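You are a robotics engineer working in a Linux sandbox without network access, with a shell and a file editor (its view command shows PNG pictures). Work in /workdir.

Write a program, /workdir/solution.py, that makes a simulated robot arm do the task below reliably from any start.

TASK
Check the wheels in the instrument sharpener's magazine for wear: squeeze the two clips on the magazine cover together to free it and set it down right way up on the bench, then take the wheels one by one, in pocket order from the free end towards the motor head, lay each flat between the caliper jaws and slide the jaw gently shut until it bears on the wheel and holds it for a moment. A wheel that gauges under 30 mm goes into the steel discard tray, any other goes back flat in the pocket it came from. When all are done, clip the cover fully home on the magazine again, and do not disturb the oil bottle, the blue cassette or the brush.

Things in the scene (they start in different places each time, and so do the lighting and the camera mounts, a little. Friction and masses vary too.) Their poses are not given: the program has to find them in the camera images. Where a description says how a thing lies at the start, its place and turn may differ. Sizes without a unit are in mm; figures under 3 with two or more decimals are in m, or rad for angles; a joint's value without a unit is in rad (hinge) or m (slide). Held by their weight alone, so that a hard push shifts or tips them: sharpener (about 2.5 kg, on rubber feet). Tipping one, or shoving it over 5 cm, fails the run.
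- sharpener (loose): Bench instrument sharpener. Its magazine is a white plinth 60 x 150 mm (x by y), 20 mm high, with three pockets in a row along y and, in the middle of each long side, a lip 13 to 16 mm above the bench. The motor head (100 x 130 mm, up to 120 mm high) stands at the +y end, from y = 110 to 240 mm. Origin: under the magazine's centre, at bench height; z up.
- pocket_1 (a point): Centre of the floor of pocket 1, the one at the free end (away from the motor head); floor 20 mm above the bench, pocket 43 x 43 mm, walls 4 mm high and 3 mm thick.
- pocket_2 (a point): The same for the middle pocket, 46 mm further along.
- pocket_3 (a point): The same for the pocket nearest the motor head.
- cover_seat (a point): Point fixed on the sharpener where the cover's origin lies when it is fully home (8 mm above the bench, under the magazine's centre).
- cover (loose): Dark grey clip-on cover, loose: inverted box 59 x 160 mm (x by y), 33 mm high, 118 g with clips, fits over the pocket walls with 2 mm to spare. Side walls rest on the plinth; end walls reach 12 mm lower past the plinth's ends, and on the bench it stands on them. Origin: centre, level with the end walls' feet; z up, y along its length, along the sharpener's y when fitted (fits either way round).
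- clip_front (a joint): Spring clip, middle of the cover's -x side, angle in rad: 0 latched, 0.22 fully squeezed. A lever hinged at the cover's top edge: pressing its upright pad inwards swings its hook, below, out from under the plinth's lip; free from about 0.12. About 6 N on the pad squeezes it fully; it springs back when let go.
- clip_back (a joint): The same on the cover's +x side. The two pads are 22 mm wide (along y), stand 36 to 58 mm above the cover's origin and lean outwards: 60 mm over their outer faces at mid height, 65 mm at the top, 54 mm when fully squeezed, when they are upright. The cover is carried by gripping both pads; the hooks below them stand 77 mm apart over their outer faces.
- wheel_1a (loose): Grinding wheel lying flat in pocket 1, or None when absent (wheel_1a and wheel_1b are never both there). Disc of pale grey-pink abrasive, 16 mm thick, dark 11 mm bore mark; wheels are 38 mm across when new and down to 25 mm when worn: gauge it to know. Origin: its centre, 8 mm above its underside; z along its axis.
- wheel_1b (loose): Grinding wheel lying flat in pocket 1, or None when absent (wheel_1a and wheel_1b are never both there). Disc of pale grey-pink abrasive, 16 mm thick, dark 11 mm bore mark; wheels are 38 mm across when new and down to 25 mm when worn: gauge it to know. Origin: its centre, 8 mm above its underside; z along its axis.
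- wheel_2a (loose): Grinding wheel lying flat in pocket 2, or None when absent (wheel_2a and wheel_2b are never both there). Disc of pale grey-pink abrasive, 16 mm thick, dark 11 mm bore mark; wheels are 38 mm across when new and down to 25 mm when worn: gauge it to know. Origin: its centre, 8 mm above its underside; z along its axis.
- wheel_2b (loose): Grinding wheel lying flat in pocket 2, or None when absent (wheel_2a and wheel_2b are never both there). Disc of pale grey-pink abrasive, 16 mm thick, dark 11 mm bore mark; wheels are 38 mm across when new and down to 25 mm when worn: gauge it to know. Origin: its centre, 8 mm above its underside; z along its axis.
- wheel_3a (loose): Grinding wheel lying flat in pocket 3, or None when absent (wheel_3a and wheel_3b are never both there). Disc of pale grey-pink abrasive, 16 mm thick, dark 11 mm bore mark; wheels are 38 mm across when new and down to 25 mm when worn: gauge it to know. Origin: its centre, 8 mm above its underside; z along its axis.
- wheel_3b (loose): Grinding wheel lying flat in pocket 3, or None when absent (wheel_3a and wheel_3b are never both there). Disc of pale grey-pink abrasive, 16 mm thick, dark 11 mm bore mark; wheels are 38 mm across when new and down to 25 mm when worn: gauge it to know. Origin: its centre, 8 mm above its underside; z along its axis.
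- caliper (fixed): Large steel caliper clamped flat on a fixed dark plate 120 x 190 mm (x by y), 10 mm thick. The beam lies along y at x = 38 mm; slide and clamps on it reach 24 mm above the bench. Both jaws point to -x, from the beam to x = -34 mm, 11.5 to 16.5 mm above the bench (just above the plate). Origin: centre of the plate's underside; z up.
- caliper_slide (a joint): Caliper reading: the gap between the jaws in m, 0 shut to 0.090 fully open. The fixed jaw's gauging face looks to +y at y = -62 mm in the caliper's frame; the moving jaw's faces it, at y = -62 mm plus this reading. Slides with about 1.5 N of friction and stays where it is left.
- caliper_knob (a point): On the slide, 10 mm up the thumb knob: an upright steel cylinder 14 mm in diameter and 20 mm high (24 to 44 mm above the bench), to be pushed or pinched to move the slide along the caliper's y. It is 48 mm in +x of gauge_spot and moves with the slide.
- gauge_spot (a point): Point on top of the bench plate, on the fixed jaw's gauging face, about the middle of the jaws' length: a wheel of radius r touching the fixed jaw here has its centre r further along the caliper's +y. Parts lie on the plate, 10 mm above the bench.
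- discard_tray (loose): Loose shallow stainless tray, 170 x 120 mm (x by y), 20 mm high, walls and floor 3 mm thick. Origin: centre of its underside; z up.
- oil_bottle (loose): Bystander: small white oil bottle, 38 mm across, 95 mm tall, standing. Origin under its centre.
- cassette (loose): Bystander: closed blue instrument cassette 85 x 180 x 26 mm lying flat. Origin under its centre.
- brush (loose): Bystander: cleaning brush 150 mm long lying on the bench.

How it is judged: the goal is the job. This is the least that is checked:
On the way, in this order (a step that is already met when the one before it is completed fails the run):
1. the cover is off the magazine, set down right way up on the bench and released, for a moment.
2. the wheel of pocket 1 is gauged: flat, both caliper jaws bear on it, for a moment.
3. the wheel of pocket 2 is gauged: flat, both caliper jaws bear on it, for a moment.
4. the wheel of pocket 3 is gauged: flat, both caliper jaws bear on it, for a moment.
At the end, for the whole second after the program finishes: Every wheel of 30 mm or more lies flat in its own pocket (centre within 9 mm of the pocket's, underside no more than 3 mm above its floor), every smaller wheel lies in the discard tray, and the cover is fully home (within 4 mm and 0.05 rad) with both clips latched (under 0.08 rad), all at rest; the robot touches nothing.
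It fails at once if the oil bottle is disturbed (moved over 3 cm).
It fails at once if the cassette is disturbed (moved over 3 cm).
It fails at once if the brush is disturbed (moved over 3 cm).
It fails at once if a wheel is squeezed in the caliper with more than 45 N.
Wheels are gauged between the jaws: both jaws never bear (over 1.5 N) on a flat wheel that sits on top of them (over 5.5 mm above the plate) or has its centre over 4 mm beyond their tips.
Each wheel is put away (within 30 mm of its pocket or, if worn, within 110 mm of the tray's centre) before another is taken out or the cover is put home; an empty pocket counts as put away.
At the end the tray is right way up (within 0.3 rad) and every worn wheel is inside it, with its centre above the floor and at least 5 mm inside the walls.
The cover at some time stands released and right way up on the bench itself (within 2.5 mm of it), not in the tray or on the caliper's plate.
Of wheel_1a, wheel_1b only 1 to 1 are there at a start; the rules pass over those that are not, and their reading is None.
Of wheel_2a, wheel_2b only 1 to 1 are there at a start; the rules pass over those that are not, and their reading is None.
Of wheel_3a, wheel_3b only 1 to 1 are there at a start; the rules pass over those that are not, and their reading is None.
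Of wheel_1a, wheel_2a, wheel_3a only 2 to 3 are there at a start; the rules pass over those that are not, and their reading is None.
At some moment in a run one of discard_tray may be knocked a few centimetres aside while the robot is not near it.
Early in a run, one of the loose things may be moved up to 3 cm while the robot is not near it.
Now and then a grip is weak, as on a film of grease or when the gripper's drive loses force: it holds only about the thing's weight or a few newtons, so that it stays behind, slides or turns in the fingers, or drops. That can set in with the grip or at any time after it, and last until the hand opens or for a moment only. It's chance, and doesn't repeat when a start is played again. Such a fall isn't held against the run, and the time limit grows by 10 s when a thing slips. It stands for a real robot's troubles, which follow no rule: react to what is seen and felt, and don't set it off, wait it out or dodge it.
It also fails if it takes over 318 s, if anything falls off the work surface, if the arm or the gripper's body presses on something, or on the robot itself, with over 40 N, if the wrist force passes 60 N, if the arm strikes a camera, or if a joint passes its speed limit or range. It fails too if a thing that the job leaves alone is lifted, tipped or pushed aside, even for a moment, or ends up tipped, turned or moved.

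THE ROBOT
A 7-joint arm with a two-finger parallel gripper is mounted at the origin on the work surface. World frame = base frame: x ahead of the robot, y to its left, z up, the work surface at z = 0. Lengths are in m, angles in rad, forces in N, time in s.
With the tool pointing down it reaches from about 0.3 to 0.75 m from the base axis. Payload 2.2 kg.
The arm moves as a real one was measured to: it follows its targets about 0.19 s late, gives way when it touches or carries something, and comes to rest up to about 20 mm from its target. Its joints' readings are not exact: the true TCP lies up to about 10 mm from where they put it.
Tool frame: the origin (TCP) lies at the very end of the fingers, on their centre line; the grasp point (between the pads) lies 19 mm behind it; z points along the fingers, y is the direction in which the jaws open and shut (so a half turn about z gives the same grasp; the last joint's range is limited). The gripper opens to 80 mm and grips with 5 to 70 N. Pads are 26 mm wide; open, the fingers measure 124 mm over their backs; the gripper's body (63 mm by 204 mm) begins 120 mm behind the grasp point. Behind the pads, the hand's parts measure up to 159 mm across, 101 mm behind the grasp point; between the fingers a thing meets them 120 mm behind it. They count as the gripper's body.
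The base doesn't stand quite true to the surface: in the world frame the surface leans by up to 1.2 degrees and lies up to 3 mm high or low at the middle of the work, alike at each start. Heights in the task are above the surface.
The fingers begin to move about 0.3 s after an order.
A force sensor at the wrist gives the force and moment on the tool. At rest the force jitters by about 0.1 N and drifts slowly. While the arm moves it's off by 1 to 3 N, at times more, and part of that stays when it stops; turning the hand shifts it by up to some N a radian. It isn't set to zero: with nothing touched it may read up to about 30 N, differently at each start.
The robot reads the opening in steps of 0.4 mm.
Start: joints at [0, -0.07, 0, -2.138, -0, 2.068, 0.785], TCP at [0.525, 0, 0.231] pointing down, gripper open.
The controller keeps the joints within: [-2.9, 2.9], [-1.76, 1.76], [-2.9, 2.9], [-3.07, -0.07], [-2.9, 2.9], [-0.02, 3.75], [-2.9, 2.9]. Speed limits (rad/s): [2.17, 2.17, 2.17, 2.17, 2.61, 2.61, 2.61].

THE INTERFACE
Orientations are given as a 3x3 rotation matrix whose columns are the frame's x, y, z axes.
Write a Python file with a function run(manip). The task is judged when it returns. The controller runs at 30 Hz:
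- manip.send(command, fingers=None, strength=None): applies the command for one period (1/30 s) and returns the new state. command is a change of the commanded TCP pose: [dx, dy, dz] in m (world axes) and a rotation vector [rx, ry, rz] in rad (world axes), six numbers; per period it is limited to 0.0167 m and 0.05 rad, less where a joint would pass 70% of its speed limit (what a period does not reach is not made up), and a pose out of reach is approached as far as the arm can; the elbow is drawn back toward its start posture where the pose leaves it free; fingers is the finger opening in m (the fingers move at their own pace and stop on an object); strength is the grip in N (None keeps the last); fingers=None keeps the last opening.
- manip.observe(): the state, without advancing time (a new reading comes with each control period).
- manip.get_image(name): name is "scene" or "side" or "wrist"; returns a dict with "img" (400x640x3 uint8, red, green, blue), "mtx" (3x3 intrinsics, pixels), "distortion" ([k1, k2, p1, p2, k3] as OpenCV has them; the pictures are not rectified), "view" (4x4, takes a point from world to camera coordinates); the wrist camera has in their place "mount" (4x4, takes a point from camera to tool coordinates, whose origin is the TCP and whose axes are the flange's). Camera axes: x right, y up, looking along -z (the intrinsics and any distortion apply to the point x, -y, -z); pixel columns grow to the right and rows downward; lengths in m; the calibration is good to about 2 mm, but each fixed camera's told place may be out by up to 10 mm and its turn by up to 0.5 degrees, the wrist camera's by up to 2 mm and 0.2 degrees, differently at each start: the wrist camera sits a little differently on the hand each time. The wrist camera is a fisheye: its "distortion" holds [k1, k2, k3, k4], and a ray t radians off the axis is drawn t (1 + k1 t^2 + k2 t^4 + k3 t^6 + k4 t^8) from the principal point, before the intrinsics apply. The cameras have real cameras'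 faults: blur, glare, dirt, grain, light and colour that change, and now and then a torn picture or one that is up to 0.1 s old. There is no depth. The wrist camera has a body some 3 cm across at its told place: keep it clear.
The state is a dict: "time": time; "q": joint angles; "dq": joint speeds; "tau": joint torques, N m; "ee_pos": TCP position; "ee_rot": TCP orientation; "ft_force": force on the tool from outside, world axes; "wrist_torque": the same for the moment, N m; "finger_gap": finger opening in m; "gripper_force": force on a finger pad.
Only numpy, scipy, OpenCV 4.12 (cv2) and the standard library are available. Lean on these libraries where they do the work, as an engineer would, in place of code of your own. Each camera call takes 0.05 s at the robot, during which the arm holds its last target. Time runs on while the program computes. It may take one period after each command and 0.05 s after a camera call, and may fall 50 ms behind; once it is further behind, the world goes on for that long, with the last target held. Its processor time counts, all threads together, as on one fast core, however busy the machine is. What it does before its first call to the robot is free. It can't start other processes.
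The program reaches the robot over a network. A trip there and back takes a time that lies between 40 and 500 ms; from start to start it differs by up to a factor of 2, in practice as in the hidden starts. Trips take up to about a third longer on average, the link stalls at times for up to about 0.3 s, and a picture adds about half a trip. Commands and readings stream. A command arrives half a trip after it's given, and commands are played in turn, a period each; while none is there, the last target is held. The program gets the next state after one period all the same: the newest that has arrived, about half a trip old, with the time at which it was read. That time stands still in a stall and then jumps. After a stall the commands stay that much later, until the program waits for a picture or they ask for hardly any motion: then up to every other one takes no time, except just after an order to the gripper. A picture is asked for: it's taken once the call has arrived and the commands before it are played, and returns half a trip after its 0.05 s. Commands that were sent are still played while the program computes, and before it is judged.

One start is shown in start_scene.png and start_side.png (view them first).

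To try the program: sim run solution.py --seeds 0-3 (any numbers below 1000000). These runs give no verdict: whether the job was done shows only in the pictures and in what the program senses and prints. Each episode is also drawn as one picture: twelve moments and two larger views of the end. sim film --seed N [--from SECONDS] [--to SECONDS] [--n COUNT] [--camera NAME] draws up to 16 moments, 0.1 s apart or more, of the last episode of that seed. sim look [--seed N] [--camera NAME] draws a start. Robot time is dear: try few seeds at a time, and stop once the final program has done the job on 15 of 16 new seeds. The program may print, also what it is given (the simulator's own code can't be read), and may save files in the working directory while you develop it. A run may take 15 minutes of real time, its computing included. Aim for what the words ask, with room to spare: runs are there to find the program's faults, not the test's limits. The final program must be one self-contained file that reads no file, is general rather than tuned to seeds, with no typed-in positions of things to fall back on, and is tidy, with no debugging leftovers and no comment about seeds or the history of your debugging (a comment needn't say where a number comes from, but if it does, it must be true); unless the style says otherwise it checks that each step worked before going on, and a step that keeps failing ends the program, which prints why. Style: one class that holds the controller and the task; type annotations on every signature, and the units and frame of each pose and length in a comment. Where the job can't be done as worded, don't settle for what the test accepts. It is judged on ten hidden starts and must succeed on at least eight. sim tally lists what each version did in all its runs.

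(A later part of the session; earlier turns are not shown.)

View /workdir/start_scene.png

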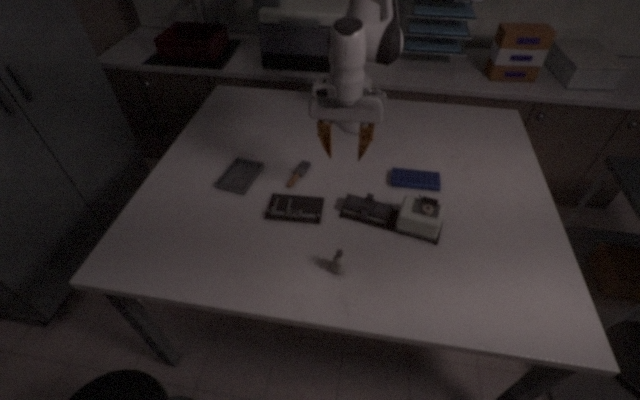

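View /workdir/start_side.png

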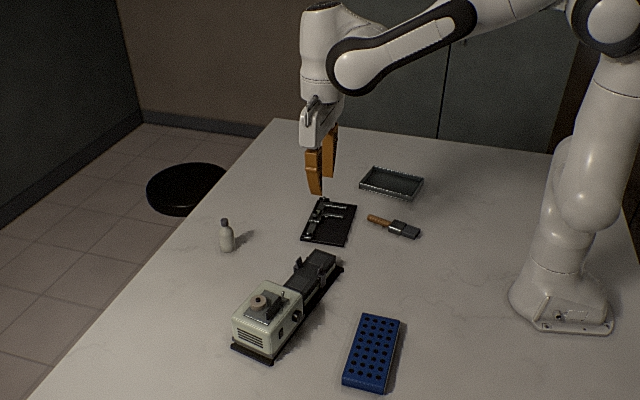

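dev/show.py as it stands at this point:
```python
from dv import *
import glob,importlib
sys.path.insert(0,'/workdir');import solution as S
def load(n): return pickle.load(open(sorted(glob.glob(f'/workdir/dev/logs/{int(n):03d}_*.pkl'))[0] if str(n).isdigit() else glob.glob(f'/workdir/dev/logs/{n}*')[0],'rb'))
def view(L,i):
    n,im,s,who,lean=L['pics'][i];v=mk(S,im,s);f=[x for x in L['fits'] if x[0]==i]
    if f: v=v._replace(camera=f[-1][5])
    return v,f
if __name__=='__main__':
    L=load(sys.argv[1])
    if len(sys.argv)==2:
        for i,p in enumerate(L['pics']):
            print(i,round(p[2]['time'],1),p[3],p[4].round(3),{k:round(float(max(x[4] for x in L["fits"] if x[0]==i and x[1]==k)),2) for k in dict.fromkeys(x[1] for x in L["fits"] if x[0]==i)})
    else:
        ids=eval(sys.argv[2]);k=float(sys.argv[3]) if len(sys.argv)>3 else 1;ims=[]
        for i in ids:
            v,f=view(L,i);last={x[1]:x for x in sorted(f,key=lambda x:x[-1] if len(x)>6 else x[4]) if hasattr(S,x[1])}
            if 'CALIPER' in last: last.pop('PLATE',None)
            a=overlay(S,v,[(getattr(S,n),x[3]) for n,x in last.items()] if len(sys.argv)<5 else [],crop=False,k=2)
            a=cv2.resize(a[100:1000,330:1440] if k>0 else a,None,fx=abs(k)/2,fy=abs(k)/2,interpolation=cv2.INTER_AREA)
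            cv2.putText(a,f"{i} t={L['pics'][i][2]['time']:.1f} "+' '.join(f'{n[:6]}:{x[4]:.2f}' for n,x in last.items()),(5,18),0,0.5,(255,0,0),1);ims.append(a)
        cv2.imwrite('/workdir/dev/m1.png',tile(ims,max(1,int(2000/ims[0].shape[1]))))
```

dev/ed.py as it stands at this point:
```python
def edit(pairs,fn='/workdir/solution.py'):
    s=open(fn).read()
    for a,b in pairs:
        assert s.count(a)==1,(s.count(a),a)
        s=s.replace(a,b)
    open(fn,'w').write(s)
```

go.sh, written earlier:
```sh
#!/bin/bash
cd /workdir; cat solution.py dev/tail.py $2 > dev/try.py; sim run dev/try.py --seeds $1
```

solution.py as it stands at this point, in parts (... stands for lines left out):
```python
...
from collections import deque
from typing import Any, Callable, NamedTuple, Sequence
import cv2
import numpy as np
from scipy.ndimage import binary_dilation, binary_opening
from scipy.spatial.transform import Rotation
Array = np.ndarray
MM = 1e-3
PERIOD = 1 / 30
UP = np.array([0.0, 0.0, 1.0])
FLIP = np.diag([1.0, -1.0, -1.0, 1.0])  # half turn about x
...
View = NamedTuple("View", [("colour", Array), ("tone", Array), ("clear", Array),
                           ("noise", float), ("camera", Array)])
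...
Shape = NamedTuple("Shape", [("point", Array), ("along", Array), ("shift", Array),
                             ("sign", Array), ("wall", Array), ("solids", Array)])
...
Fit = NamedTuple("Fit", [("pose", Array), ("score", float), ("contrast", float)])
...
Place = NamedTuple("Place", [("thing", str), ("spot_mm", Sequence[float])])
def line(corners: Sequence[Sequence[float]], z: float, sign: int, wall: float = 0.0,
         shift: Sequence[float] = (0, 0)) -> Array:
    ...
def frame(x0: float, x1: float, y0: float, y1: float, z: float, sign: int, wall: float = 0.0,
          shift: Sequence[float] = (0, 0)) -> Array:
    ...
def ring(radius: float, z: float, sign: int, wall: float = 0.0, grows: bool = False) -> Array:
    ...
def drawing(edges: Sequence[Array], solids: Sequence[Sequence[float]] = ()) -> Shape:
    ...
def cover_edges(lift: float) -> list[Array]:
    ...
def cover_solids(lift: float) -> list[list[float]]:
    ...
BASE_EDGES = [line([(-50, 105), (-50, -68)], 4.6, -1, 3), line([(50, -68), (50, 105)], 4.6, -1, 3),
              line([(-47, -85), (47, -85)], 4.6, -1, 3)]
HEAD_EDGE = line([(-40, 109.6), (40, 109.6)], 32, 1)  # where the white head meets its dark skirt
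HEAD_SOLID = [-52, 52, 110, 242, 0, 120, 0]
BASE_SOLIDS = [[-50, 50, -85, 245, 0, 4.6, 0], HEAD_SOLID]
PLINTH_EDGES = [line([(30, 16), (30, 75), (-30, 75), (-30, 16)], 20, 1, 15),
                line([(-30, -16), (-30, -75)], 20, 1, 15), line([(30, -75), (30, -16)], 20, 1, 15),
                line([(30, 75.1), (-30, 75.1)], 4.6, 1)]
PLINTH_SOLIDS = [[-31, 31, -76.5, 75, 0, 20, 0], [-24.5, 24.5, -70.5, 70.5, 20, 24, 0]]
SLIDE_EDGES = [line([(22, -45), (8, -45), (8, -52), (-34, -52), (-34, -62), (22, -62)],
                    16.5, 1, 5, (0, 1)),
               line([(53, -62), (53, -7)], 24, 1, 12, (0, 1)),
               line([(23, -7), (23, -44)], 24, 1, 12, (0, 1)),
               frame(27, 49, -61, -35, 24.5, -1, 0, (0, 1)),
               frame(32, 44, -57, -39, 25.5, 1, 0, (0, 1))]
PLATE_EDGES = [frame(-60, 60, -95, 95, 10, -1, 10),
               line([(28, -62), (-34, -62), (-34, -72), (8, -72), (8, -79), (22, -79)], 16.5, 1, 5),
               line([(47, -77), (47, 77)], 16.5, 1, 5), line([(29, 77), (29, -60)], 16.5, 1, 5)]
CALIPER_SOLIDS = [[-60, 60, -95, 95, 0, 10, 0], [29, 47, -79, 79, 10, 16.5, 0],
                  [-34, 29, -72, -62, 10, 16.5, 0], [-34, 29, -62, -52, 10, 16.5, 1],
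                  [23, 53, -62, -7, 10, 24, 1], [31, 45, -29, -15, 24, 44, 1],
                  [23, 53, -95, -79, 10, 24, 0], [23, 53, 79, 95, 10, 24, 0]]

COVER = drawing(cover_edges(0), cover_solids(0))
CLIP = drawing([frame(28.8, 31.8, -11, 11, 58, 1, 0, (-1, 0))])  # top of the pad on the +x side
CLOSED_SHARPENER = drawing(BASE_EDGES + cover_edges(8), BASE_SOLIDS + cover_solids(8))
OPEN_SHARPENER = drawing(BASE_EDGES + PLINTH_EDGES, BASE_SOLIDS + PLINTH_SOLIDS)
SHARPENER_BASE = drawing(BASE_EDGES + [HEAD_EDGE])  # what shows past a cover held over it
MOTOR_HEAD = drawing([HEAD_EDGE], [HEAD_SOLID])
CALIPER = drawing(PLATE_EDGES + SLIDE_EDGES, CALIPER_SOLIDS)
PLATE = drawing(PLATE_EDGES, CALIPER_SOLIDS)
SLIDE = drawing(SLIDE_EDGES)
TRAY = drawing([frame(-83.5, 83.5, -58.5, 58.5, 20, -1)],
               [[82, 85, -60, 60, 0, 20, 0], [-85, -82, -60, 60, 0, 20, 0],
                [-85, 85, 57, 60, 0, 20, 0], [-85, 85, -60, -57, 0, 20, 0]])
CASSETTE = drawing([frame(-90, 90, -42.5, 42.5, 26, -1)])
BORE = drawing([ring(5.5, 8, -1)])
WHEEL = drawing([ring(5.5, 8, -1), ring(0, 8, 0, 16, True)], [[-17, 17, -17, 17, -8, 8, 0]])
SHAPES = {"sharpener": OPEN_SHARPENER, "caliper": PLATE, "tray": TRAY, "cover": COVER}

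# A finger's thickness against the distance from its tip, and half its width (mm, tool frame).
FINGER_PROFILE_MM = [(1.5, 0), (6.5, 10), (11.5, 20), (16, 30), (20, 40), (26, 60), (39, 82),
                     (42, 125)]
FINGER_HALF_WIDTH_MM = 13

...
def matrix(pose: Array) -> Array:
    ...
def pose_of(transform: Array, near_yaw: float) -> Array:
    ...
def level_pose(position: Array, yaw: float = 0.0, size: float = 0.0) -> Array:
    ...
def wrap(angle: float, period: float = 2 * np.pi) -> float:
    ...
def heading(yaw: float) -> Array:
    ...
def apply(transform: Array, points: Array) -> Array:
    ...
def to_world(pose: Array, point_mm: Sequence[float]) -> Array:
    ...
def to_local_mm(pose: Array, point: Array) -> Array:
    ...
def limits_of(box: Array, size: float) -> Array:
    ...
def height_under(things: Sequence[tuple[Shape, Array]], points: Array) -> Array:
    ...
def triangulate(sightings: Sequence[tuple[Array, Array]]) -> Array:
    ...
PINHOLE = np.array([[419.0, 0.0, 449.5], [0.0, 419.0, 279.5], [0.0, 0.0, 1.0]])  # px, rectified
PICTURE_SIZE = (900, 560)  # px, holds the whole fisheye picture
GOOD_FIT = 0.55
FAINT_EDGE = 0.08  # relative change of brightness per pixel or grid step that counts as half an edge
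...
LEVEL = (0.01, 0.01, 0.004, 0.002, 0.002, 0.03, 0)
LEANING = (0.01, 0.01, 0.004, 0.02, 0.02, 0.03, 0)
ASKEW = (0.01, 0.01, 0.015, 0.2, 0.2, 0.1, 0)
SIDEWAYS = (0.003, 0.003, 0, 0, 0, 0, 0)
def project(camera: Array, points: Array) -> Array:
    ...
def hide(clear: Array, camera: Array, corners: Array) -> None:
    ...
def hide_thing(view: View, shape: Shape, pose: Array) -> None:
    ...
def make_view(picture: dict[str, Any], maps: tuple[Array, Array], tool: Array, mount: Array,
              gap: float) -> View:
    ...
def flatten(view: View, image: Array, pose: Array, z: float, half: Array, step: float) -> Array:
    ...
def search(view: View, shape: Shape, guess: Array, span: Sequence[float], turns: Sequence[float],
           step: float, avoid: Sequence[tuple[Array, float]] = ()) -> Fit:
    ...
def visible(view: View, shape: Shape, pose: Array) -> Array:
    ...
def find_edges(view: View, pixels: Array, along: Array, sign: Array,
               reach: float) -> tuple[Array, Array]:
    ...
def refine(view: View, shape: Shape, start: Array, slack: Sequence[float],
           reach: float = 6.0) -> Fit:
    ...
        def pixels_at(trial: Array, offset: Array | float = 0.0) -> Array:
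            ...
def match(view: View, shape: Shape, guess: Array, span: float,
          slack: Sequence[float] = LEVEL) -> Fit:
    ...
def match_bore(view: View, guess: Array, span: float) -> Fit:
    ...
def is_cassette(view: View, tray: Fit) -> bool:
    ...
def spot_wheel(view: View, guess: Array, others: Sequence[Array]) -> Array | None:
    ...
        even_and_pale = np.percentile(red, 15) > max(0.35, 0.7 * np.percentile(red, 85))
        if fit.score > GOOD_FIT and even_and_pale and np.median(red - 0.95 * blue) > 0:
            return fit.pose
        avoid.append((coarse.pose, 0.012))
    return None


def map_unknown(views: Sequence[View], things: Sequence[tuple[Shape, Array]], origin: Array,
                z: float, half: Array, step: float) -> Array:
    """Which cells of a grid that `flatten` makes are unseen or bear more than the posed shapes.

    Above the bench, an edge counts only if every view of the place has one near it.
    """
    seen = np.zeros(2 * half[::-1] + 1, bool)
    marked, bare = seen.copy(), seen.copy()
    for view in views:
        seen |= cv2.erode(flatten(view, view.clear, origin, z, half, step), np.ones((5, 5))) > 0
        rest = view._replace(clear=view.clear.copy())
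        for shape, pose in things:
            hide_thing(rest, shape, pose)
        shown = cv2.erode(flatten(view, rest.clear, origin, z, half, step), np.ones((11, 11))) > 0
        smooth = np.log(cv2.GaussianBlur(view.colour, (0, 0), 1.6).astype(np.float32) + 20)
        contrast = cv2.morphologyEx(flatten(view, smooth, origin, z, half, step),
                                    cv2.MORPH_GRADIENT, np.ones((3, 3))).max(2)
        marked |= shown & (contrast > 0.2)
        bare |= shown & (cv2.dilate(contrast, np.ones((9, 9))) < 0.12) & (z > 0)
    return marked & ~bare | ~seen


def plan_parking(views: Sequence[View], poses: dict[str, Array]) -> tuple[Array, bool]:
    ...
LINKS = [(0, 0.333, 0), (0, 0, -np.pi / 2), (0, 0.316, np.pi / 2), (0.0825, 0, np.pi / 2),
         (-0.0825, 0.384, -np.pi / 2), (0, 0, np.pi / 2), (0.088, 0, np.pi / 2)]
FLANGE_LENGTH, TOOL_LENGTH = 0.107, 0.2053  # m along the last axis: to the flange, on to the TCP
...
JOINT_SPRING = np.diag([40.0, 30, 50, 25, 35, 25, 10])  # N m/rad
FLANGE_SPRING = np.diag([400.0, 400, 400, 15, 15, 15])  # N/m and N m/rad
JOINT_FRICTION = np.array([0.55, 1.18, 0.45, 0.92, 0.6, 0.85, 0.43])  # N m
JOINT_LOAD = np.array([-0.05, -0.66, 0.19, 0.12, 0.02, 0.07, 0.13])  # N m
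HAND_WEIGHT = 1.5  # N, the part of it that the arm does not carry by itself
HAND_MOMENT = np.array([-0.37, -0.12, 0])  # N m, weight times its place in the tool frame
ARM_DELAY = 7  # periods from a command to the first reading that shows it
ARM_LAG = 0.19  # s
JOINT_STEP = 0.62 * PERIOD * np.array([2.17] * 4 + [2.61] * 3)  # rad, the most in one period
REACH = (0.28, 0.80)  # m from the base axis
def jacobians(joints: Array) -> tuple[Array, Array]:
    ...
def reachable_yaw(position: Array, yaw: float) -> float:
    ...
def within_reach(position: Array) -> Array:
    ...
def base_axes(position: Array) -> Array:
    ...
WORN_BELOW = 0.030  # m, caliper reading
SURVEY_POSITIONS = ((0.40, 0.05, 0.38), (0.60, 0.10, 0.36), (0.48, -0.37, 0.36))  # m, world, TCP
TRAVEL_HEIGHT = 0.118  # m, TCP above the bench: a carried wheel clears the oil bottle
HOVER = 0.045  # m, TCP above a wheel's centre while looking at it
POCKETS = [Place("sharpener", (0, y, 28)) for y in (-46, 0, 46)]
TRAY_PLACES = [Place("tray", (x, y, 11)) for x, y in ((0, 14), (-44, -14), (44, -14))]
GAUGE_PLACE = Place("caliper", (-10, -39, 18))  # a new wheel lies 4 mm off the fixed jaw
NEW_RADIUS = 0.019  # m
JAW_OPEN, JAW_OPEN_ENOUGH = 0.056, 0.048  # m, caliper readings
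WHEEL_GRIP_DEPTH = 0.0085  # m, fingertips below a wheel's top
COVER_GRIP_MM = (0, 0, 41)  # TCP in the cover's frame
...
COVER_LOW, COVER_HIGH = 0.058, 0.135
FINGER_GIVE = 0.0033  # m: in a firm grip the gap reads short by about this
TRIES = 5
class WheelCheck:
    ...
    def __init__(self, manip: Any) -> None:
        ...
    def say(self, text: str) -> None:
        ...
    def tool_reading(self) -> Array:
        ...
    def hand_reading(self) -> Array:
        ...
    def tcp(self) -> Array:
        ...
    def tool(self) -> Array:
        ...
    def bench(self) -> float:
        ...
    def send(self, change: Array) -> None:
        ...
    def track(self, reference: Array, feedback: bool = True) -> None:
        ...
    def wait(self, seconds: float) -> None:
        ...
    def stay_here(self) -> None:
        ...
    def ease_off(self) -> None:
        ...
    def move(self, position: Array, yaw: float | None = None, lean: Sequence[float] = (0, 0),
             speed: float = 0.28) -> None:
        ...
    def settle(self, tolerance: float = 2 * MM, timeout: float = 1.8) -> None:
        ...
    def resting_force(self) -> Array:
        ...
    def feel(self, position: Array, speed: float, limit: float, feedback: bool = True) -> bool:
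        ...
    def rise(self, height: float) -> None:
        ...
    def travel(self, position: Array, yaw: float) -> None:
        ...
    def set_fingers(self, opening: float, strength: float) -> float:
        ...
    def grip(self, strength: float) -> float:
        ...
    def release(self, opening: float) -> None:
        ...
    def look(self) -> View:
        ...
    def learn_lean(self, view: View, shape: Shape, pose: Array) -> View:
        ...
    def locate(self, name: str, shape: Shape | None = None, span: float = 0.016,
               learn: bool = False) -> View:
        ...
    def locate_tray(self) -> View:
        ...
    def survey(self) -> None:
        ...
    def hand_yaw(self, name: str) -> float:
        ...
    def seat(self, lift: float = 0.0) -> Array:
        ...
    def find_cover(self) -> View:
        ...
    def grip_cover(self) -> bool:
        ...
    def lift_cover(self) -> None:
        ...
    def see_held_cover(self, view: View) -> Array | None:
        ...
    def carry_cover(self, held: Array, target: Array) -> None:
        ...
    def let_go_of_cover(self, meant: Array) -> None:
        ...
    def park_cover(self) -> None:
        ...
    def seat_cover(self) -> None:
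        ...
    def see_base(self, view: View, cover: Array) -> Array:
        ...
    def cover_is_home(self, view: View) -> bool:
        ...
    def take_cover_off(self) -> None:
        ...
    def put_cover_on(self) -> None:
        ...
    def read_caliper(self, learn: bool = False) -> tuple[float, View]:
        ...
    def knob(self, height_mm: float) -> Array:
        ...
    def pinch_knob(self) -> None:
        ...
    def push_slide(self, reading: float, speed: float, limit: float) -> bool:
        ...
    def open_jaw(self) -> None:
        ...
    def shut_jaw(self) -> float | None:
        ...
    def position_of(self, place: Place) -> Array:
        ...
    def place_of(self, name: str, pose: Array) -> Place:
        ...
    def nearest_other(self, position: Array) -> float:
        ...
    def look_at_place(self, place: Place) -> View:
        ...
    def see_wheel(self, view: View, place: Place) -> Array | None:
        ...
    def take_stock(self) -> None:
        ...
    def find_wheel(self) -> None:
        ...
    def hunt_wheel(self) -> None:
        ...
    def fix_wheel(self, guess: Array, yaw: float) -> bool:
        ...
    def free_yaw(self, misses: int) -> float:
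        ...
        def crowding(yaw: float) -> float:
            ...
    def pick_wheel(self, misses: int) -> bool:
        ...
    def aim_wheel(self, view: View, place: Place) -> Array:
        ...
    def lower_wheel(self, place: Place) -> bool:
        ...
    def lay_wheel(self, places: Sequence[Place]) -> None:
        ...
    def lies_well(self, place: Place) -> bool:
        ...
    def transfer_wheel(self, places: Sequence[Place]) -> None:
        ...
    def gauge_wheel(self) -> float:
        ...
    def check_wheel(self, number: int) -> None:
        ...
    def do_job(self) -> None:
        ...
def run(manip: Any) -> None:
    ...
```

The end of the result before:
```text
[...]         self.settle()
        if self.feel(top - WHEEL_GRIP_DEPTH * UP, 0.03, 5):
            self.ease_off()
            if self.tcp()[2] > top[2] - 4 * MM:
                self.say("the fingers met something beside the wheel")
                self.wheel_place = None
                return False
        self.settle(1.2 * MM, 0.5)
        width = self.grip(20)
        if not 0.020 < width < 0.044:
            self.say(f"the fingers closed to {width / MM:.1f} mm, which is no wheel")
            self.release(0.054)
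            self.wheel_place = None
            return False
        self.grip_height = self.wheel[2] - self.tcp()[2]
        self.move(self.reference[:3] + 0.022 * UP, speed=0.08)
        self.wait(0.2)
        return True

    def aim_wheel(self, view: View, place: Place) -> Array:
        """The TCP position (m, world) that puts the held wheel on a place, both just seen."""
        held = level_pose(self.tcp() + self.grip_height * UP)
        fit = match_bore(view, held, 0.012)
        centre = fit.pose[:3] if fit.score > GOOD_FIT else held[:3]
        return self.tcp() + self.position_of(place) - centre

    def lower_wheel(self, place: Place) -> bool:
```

```bash
cd /workdir/dev; cat > inject.py <<'E'

_I = dict(rng=None, gap=None, at=None, n=0, until=-1, last=False)
P_WHEEL, P_COVER, MAXN = 0.45, 0.4, 3
def _INJECT(job, fingers, strength):
    if _I['rng'] is None: _I['rng'] = np.random.default_rng(int(abs(job.mount[0, 3]) * 1e9) % 100000 + 1)
    t = job.state['time']
    if job.held_gap is None: _I['gap'] = _I['at'] = None; _I['until'] = -1
    elif _I['gap'] is None:
        _I['gap'] = g = job.held_gap
        p = P_COVER if g > 0.045 else P_WHEEL if g > 0.017 else 0
        if _I['rng'].random() < p and _I['n'] < MAXN: _I['at'] = t + _I['rng'].uniform(1.0, 6.5)
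    if _I['at'] is not None and t > _I['at']:
        _I['at'] = None; _I['until'] = t + 0.55; _I['n'] += 1
        print(f"{t:5.1f} s  INJECT drop gap {_I['gap']:.3f} at {job.tcp()}")
    if t < _I['until']: return min(0.08, _I['gap'] + (0.018 if _I['gap'] > 0.045 else 0.007)), strength
    return fingers, strength
E
cd ..; time dev/go.sh 4-6 dev/inject.py
```

```text
seed 4: ran (109.36 s, 2.92 s of it while the program computed)
  peaks (forces smoothed over 0.04 s; joint_speed as a share of its limit): {'wrist_N': 7.93, 'joint_speed': 0.54}
  printed:
      6.9 s  caliper at [ 0.585 -0.051] m, turned 0.00 rad
      6.9 s  sharpener at [0.605 0.209] m, turned -0.16 rad
      6.9 s  tray at [ 0.475 -0.49 ] m, turned -1.57 rad
     38.2 s  the cover stands on the bench
     67.4 s  the jaws hold the wheel with 7.5 N at 26.1 mm
     78.8 s  INJECT drop gap 0.023 at [ 0.47  -0.44   0.128]
     83.7 s  the wheel slipped out of the fingers
    107.7 s  stopped: cannot find the wheel lying flat anywhere near where it fell
    log dev/logs/009_4a09.pkl
seed 5: ran (153.01 s, 3.04 s of it while the program computed)
  peaks (forces smoothed over 0.04 s; joint_speed as a share of its limit): {'wrist_N': 7.96, 'joint_speed': 0.6}
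  printed:
      6.9 s  caliper at [ 0.67  -0.171] m, turned -0.16 rad
      6.9 s  sharpener at [0.63  0.089] m, turned -0.08 rad
      6.9 s  tray at [ 0.405 -0.34 ] m, turned 0.75 rad
     28.4 s  the cover stands on the bench
     31.8 s  pocket 1 is empty
     55.2 s  the jaws hold the wheel with 7.4 N at 34.3 mm
     74.4 s  wheel 2 gauged 34.3 mm and lies in the sharpener at [ 1.5 -0.2] mm
     98.3 s  the jaws hold the wheel with 7.2 N at 38.4 mm
    108.2 s  INJECT drop gap 0.035 at [ 0.651 -0.137  0.11 ]
    111.6 s  the wheel slipped out of the fingers
    119.0 s  found the wheel at [ 0.566 -0.051  0.006] m
    133.3 s  wheel 3 gauged 38.4 mm and lies in the sharpener at [ 0.3 45.3] mm
    145.1 s  DBG ends [[1.0, -79.2, 49.2], [0.8, 80.8, 48.8]]
    146.5 s  DBG ends [[-0.7, -80.3, 19.3], [-0.2, 79.7, 19.5]]
    151.3 s  the cover is [ 0.4 -1.2 -0.7] mm from home, its clips are pressed in by [-0.  -0.2] mm
    151.3 s  done
    log dev/logs/010_8f4c.pkl
seed 6: ran (9.52 s, 0.56 s of it while the program computed)
  peaks (forces smoothed over 0.04 s; joint_speed as a share of its limit): {'wrist_N': 1.45, 'joint_speed': 0.46}
  printed:
      7.5 s  caliper at [ 0.471 -0.06 ] m, turned 0.16 rad
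      7.5 s  sharpener at [0.64  0.054] m, turned -0.08 rad
      7.5 s  tray at [ 0.594 -0.282] m, turned -1.17 rad
      7.5 s  stopped: there is no room on the bench for the cover
    log dev/logs/008_faa1.pkl
seed 4 drawn, picture: /workdir/pics/film_13_4.png
seed 5 drawn, picture: /workdir/pics/film_13_5.png
seed 6 drawn, picture: /workdir/pics/film_13_6.png
3 run

real	2m19.645s
user	0m0.027s
sys	0m0.018s
```

```bash
cd /workdir/dev; python3 show.py 9 | cut -c1-150 | tail -22; python3 t8.py 8 ; cd ..; sim film --seed 4 --from 78.5 --to 82.5 --n 16 --camera wrist
```

```text
20 58.2 locate<look_at_place<find_wheel<transfer_wheel [-0.017  0.002] {'PLATE': 0.93, 'BORE': 0.93}
21 59.8 locate<read_caliper<pinch_knob<shut_jaw [-0.017  0.002] {'PLATE': 0.97, 'CALIPER': 0.97}
22 67.1 locate<read_caliper<shut_jaw<gauge_wheel [-0.016  0.001] {'PLATE': 0.92, 'CALIPER': 0.96, 'BORE': 0.93}
23 70.2 locate<read_caliper<open_jaw<gauge_wheel [-0.016  0.001] {'PLATE': 0.92, 'CALIPER': 0.96}
24 71.8 locate<look_at_place<find_wheel<transfer_wheel [-0.016  0.001] {'PLATE': 0.81, 'BORE': 0.93}
25 79.4 locate_tray<look_at_place<lower_wheel<lay_wheel [-0.016  0.001] {}
26 79.5 locate_tray<look_at_place<lower_wheel<lay_wheel [-0.016  0.001] {}
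27 79.6 locate_tray<look_at_place<lower_wheel<lay_wheel [-0.016  0.001] {'TRAY': 0.54, 'BORE': 0.33}
28 87.2 hunt_wheel<find_wheel<transfer_wheel<check_wheel [-0.016  0.001] {'BORE': 0.73}
29 89.2 hunt_wheel<find_wheel<transfer_wheel<check_wheel [-0.016  0.001] {'BORE': 0.6}
30 92.0 hunt_wheel<find_wheel<transfer_wheel<check_wheel [-0.016  0.001] {}
31 92.1 hunt_wheel<find_wheel<transfer_wheel<check_wheel [-0.016  0.001] {}
32 92.2 hunt_wheel<find_wheel<transfer_wheel<check_wheel [-0.016  0.001] {'BORE': 0.67}
33 94.4 hunt_wheel<find_wheel<transfer_wheel<check_wheel [-0.016  0.001] {'BORE': 0.67}
34 97.1 hunt_wheel<find_wheel<transfer_wheel<check_wheel [-0.016  0.001] {'BORE': 0.67}
35 100.6 hunt_wheel<find_wheel<transfer_wheel<check_wheel [-0.016  0.001] {'BORE': 0.5}
36 102.8 hunt_wheel<find_wheel<transfer_wheel<check_wheel [-0.016  0.001] {'BORE': 0.67}
37 105.0 hunt_wheel<find_wheel<transfer_wheel<check_wheel [-0.016  0.001] {'BORE': 0.73}
38 107.4 hunt_wheel<find_wheel<transfer_wheel<check_wheel [-0.016  0.001] {}
39 107.5 hunt_wheel<find_wheel<transfer_wheel<check_wheel [-0.016  0.001] {}
40 107.6 hunt_wheel<find_wheel<transfer_wheel<check_wheel [-0.016  0.001] {}
41 107.7 hunt_wheel<find_wheel<transfer_wheel<check_wheel [-0.016  0.001] {'BORE': 0.67}
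8 caliper [([0.47, -0.06, 0.16], 0.69), ([0.47, -0.06, 0.16], 0.57), ([0.45, -0.06, 0.16], 0.66)]
8 sharpener [([0.4, 0.28, 0.0], 0.43), ([0.64, 0.05, -0.08], 0.63), ([0.62, 0.01, -0.08], 0.39)]
8 tray [([0.4, 0.28, 1.55], 0.43), ([0.61, -0.29, -1.09], 0.34), ([0.59, -0.28, -1.17], 0.56)]
picture: /workdir/pics/part_0_4.png
Traceback (most recent call last):
  File "/workdir/dev/t8.py", line 14, in <module>
    t=time.process_time();pk,low=S.plan_parking(views,P);print(pk,low,S.to_local_mm(P['sharpener'],pk),time.process_time()-t)
                                 ~~~~~~~~~~~~~~^^^^^^^^^
  File "/workdir/solution.py", line 486, in plan_parking
    raise RuntimeError("there is no room on the bench for the cover")
RuntimeError: there is no room on the bench for the cover
```

```bash
cd /workdir/dev; python3 show.py 9 "(27,28)" 1.6 x; cp m1.png m2.png; sed -i 's/t=time.process_time();pk,low=S.plan_parking(views,P);/t=time.process_time()\n    try: pk,low=S.plan_parking(views,P)\n    except RuntimeError: pk,low=P["sharpener"],False\n    /' t8.py; python3 t8.py 8 7 6 5 | grep -v '\[(\['
```

View /workdir/dev/m1.png

View /workdir/dev/m2.png

```text
[ 0.64    0.0544  0.      0.      0.     -0.08    0.    ] False [0. 0. 0.] 0.09997358500000009
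[ 0.6318 -0.0467  0.      0.      0.      0.      0.    ] True [  -8. -176.    0.] 0.09434669600000012
[ 0.4513  0.0113  0.      0.      0.     -0.16    0.    ] True [-120. -220.    0.] 0.08718685199999987
[ 0.4915  0.0162  0.      0.      0.     -0.08    0.    ] True [-132.  -84.    0.] 0.08749137399999984
```

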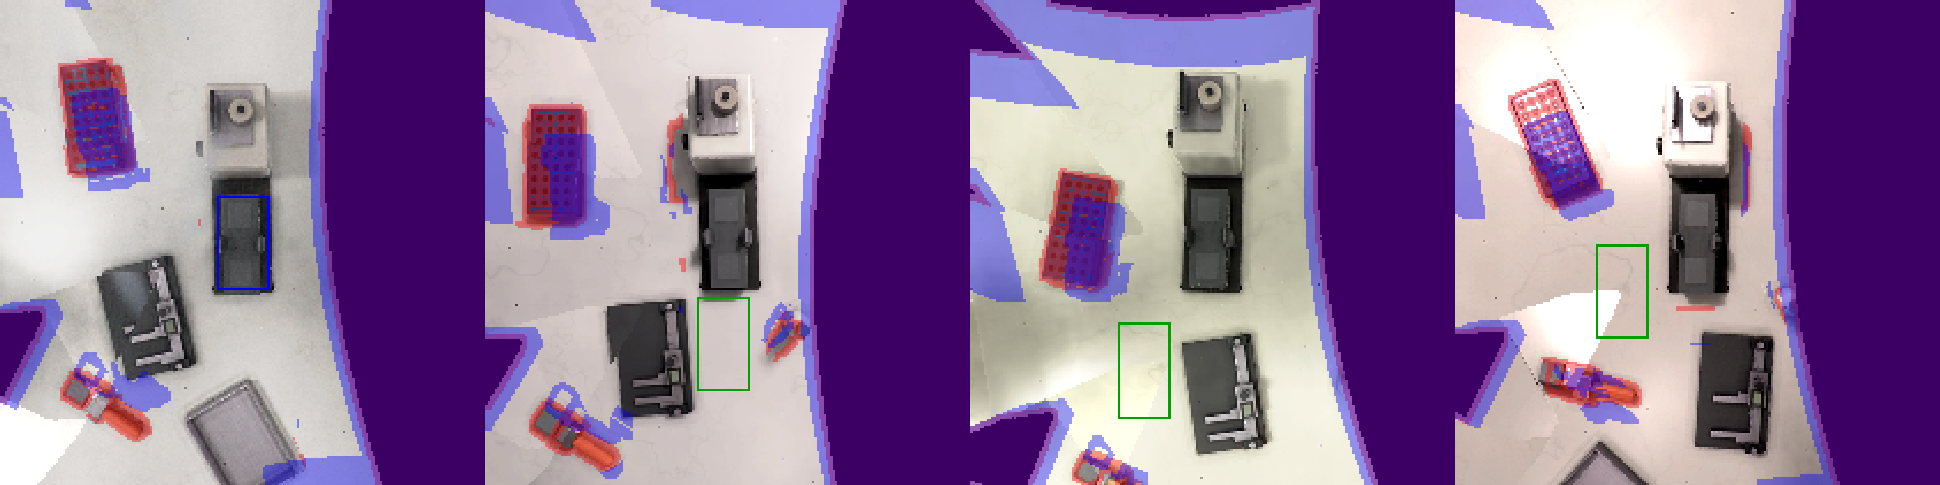

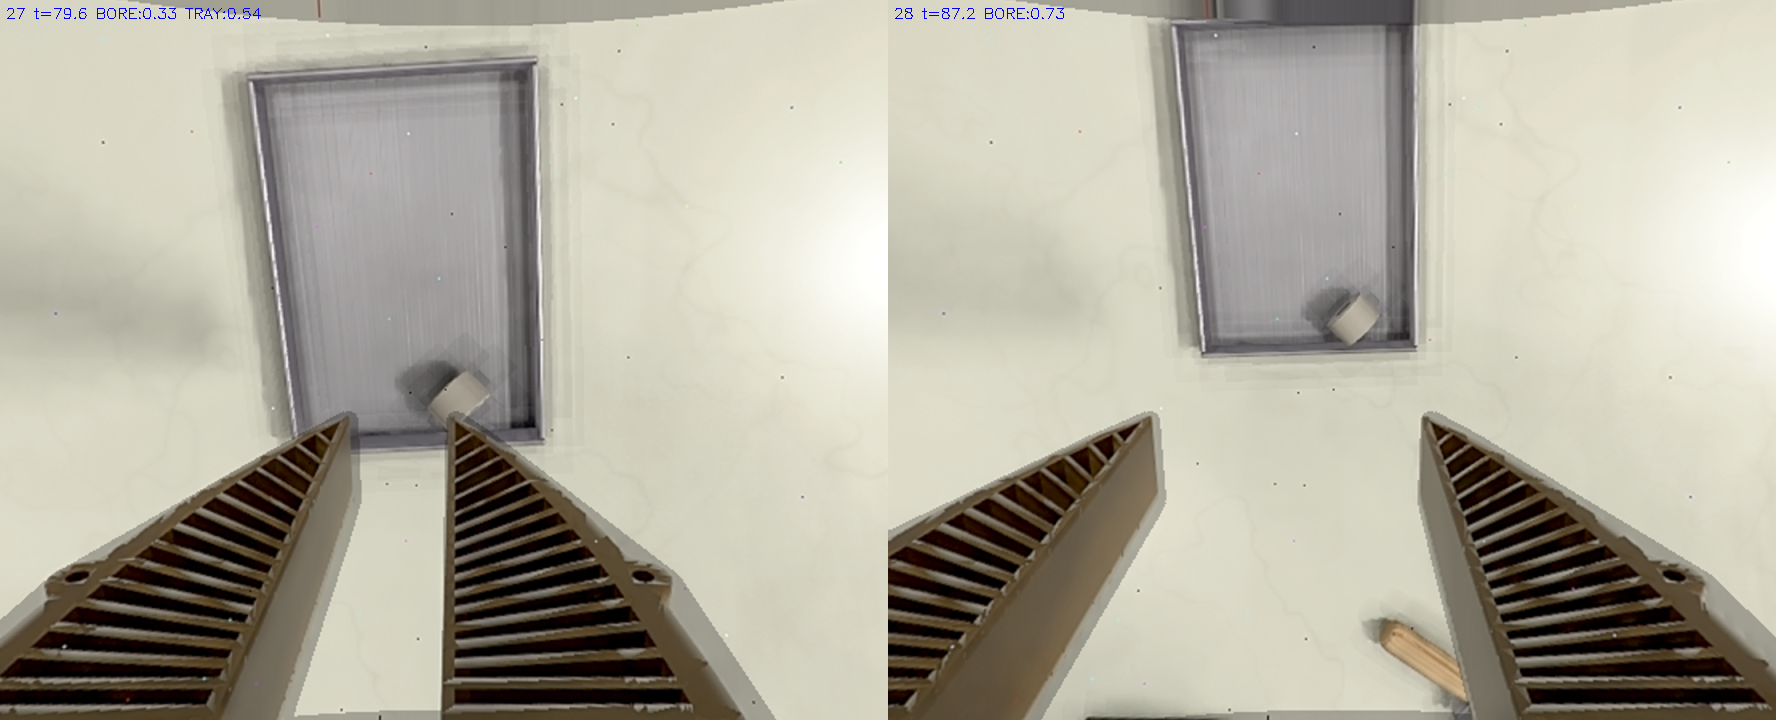

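```bash
cd /workdir/dev; cat > t12.py <<'E'
from show import *
ims=[]
for n,i in ((9,28),(9,32),(5,16),(6,30),(10,-1),(2,11),(4,25),(7,-2)):
    L=load(n)
    if i==-1:i=[k for k,p in enumerate(L['pics']) if p[3].startswith('hunt')][0]
    if i==-2:i=[k for k,p in enumerate(L['pics']) if p[3].startswith('locate<look')][0]
    v,_=view(L,i);c=np.log(cv2.GaussianBlur(v.colour.astype(np.float32),(0,0),3)+10)
    c-=np.median(c[v.clear>0],axis=0)
    p=c[...,0]-c[...,1];q=c[...,1]-c[...,2]
    a=cv2.applyColorMap(np.uint8(np.clip(128+(p-0.7*np.abs(q-0.01))*1500,0,255)),cv2.COLORMAP_JET);a[v.clear==0]=0
    ims.append(cv2.resize(np.vstack([overlay(S,v,[],crop=False,k=1)[40:420],a[40:420]]),None,fx=.55,fy=.55,interpolation=cv2.INTER_AREA))
cv2.imwrite('m1.png',tile(ims,4))
E
python3 t12.py
```

View /workdir/dev/m1.png

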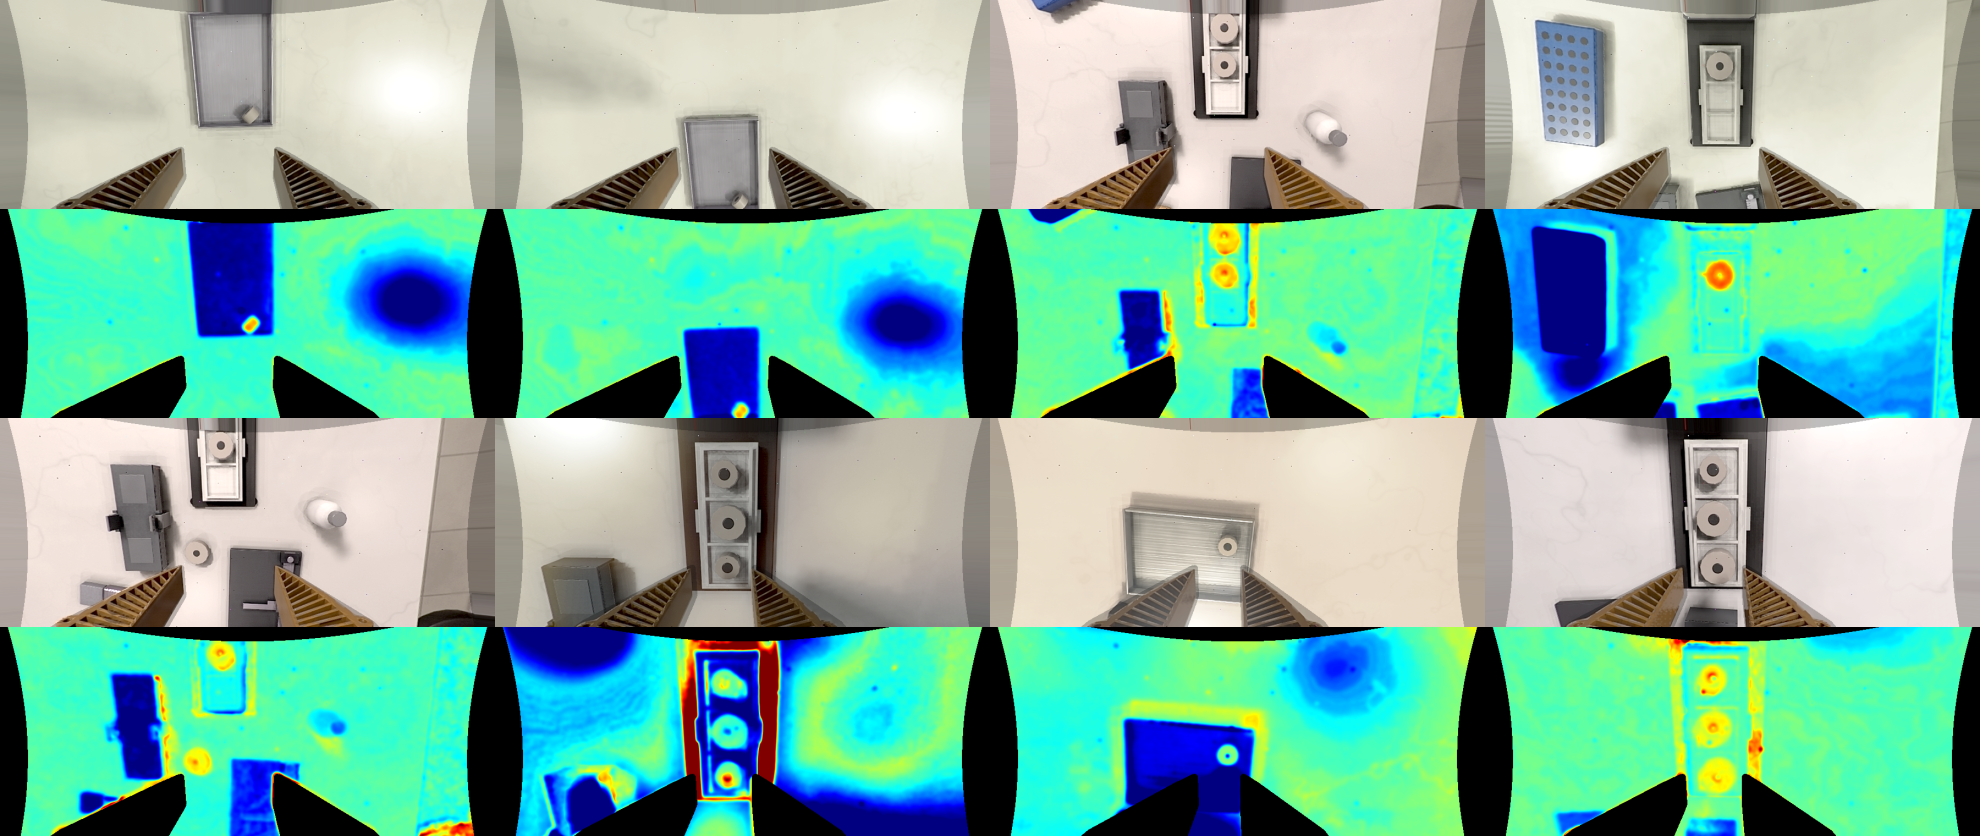

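```bash
cd /workdir/dev; python3 - <<'E'
from ed import edit
edit([
('''SHAPES = {''','''# A wheel on its rim, from above: its axis lies along x.
STANDING_WHEEL = drawing([line([(8, 0), (-8, 0)], 0, 1, 0, (0, 1)), line([(-8, 11), (-8, -11)], 6, 1),
                          line([(-8, 0), (8, 0)], 0, 1, 0, (0, -1)), line([(8, -11), (8, 11)], 6, 1)])
SHAPES = {'''),
('''def map_unknown(''','''def spot_standing_wheel(view: View, guess: Array, span: Sequence[float],
                        avoid: Sequence[tuple[Array, float]] = ()) -> Fit:
    """Search for a wheel on its rim, which hides its bore mark, by its pink tint."""
    colour = np.log(cv2.GaussianBlur(view.colour.astype(np.float32), (0, 0), 2) + 10)
    red, green, blue = cv2.split(colour - np.median(colour[view.clear > 0][::50], axis=0))
    pink = red - green - 0.7 * np.abs(green - blue - 0.01) + 0.2 * np.minimum(red + 0.7, 0)
    tinted = view._replace(tone=np.exp(20 * np.clip(pink, -0.025, 0.05)))
    coarse = search(tinted, STANDING_WHEEL, guess, span, np.arange(0, np.pi, 0.4), 2 * MM, avoid)
    return search(tinted, STANDING_WHEEL, coarse.pose, (0.004, 0.004), np.arange(-0.3, 0.31, 0.1),
                  1.2 * MM)


def map_unknown('''),
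])
E
cat > t13.py <<'E'
from show import *
import time
ims=[]
for n in sys.argv[1:]:
    L=load(n)
    for i,p in enumerate(L['pics']):
        if not(p[3].startswith('hunt') or (n=='9' and i==27)):continue
        v,f=view(L,i)
        if not f: continue
        T=p[2]['ee_rot'];yaw=np.arctan2(T[1,0],T[0,0]);g=S.level_pose(np.array([*p[2]['ee_pos'][:2],0.014])+0.04*S.heading(yaw),yaw,0.013)
        sh=[x for x in L['fits'] if x[1]=='OPEN_SHARPENER'][-1][3];S.hide_thing(v,S.MOTOR_HEAD,sh)
        av=[(S.to_world(sh,(0,y,28)),0.03) for y in(-46,0,46)]
        t=time.process_time();m=S.spot_standing_wheel(v,g,(0.14,0.2),av);t=time.process_time()-t
        print(n,i,m.pose.round(3),round(m.score,2),round(t,2))
        a=overlay(S,v,[(S.STANDING_WHEEL,m.pose)],crop=False,k=2);x,y=np.clip((S.project(v.camera,m.pose[:3])*2).astype(int),100,(1700,1020));a=a[y-100:y+100,x-100:x+100].copy()
        cv2.putText(a,f'{n}/{i} {m.score:.2f}',(3,14),0,0.5,(255,0,0));ims.append(a)
cv2.imwrite('m1.png',tile(ims,9))
E
python3 t13.py 9 5 6 10 | head -12
```

```bash
cd /workdir/dev; python3 t13.py 9 5 6 10 >/dev/null
```

View /workdir/dev/m1.png

```text
9 27 [ 0.457 -0.422  0.014  0.     0.    -0.667  0.013] 0.59 0.04
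9 28 [ 0.449 -0.419  0.014  0.     0.    -0.655  0.013] 0.71 0.04
9 29 [ 0.418 -0.207  0.014  0.     0.     0.843  0.013] 0.47 0.03
9 32 [ 0.569 -0.663  0.014  0.     0.     1.238  0.013] 0.26 0.03
9 33 [ 0.451 -0.421  0.014  0.     0.    -0.754  0.013] 0.75 0.03
9 34 [ 0.447 -0.412  0.014  0.     0.    -0.862  0.013] 0.75 0.04
9 35 [ 0.488 -0.392  0.014  0.     0.    -1.561  0.013] 0.27 0.03
9 36 [ 0.447 -0.419  0.014  0.     0.    -0.661  0.013] 0.69 0.03
9 37 [ 0.426 -0.737  0.014  0.     0.    -1.463  0.013] 0.25 0.03
9 41 [ 0.418 -0.205  0.014  0.     0.    -1.155  0.013] 0.46 0.03
5 16 [ 0.78  -0.042  0.014  0.     0.     1.388  0.013] 0.35 0.03
5 17 [ 0.434 -0.131  0.014  0.     0.     2.59   0.013] 0.48 0.03
```

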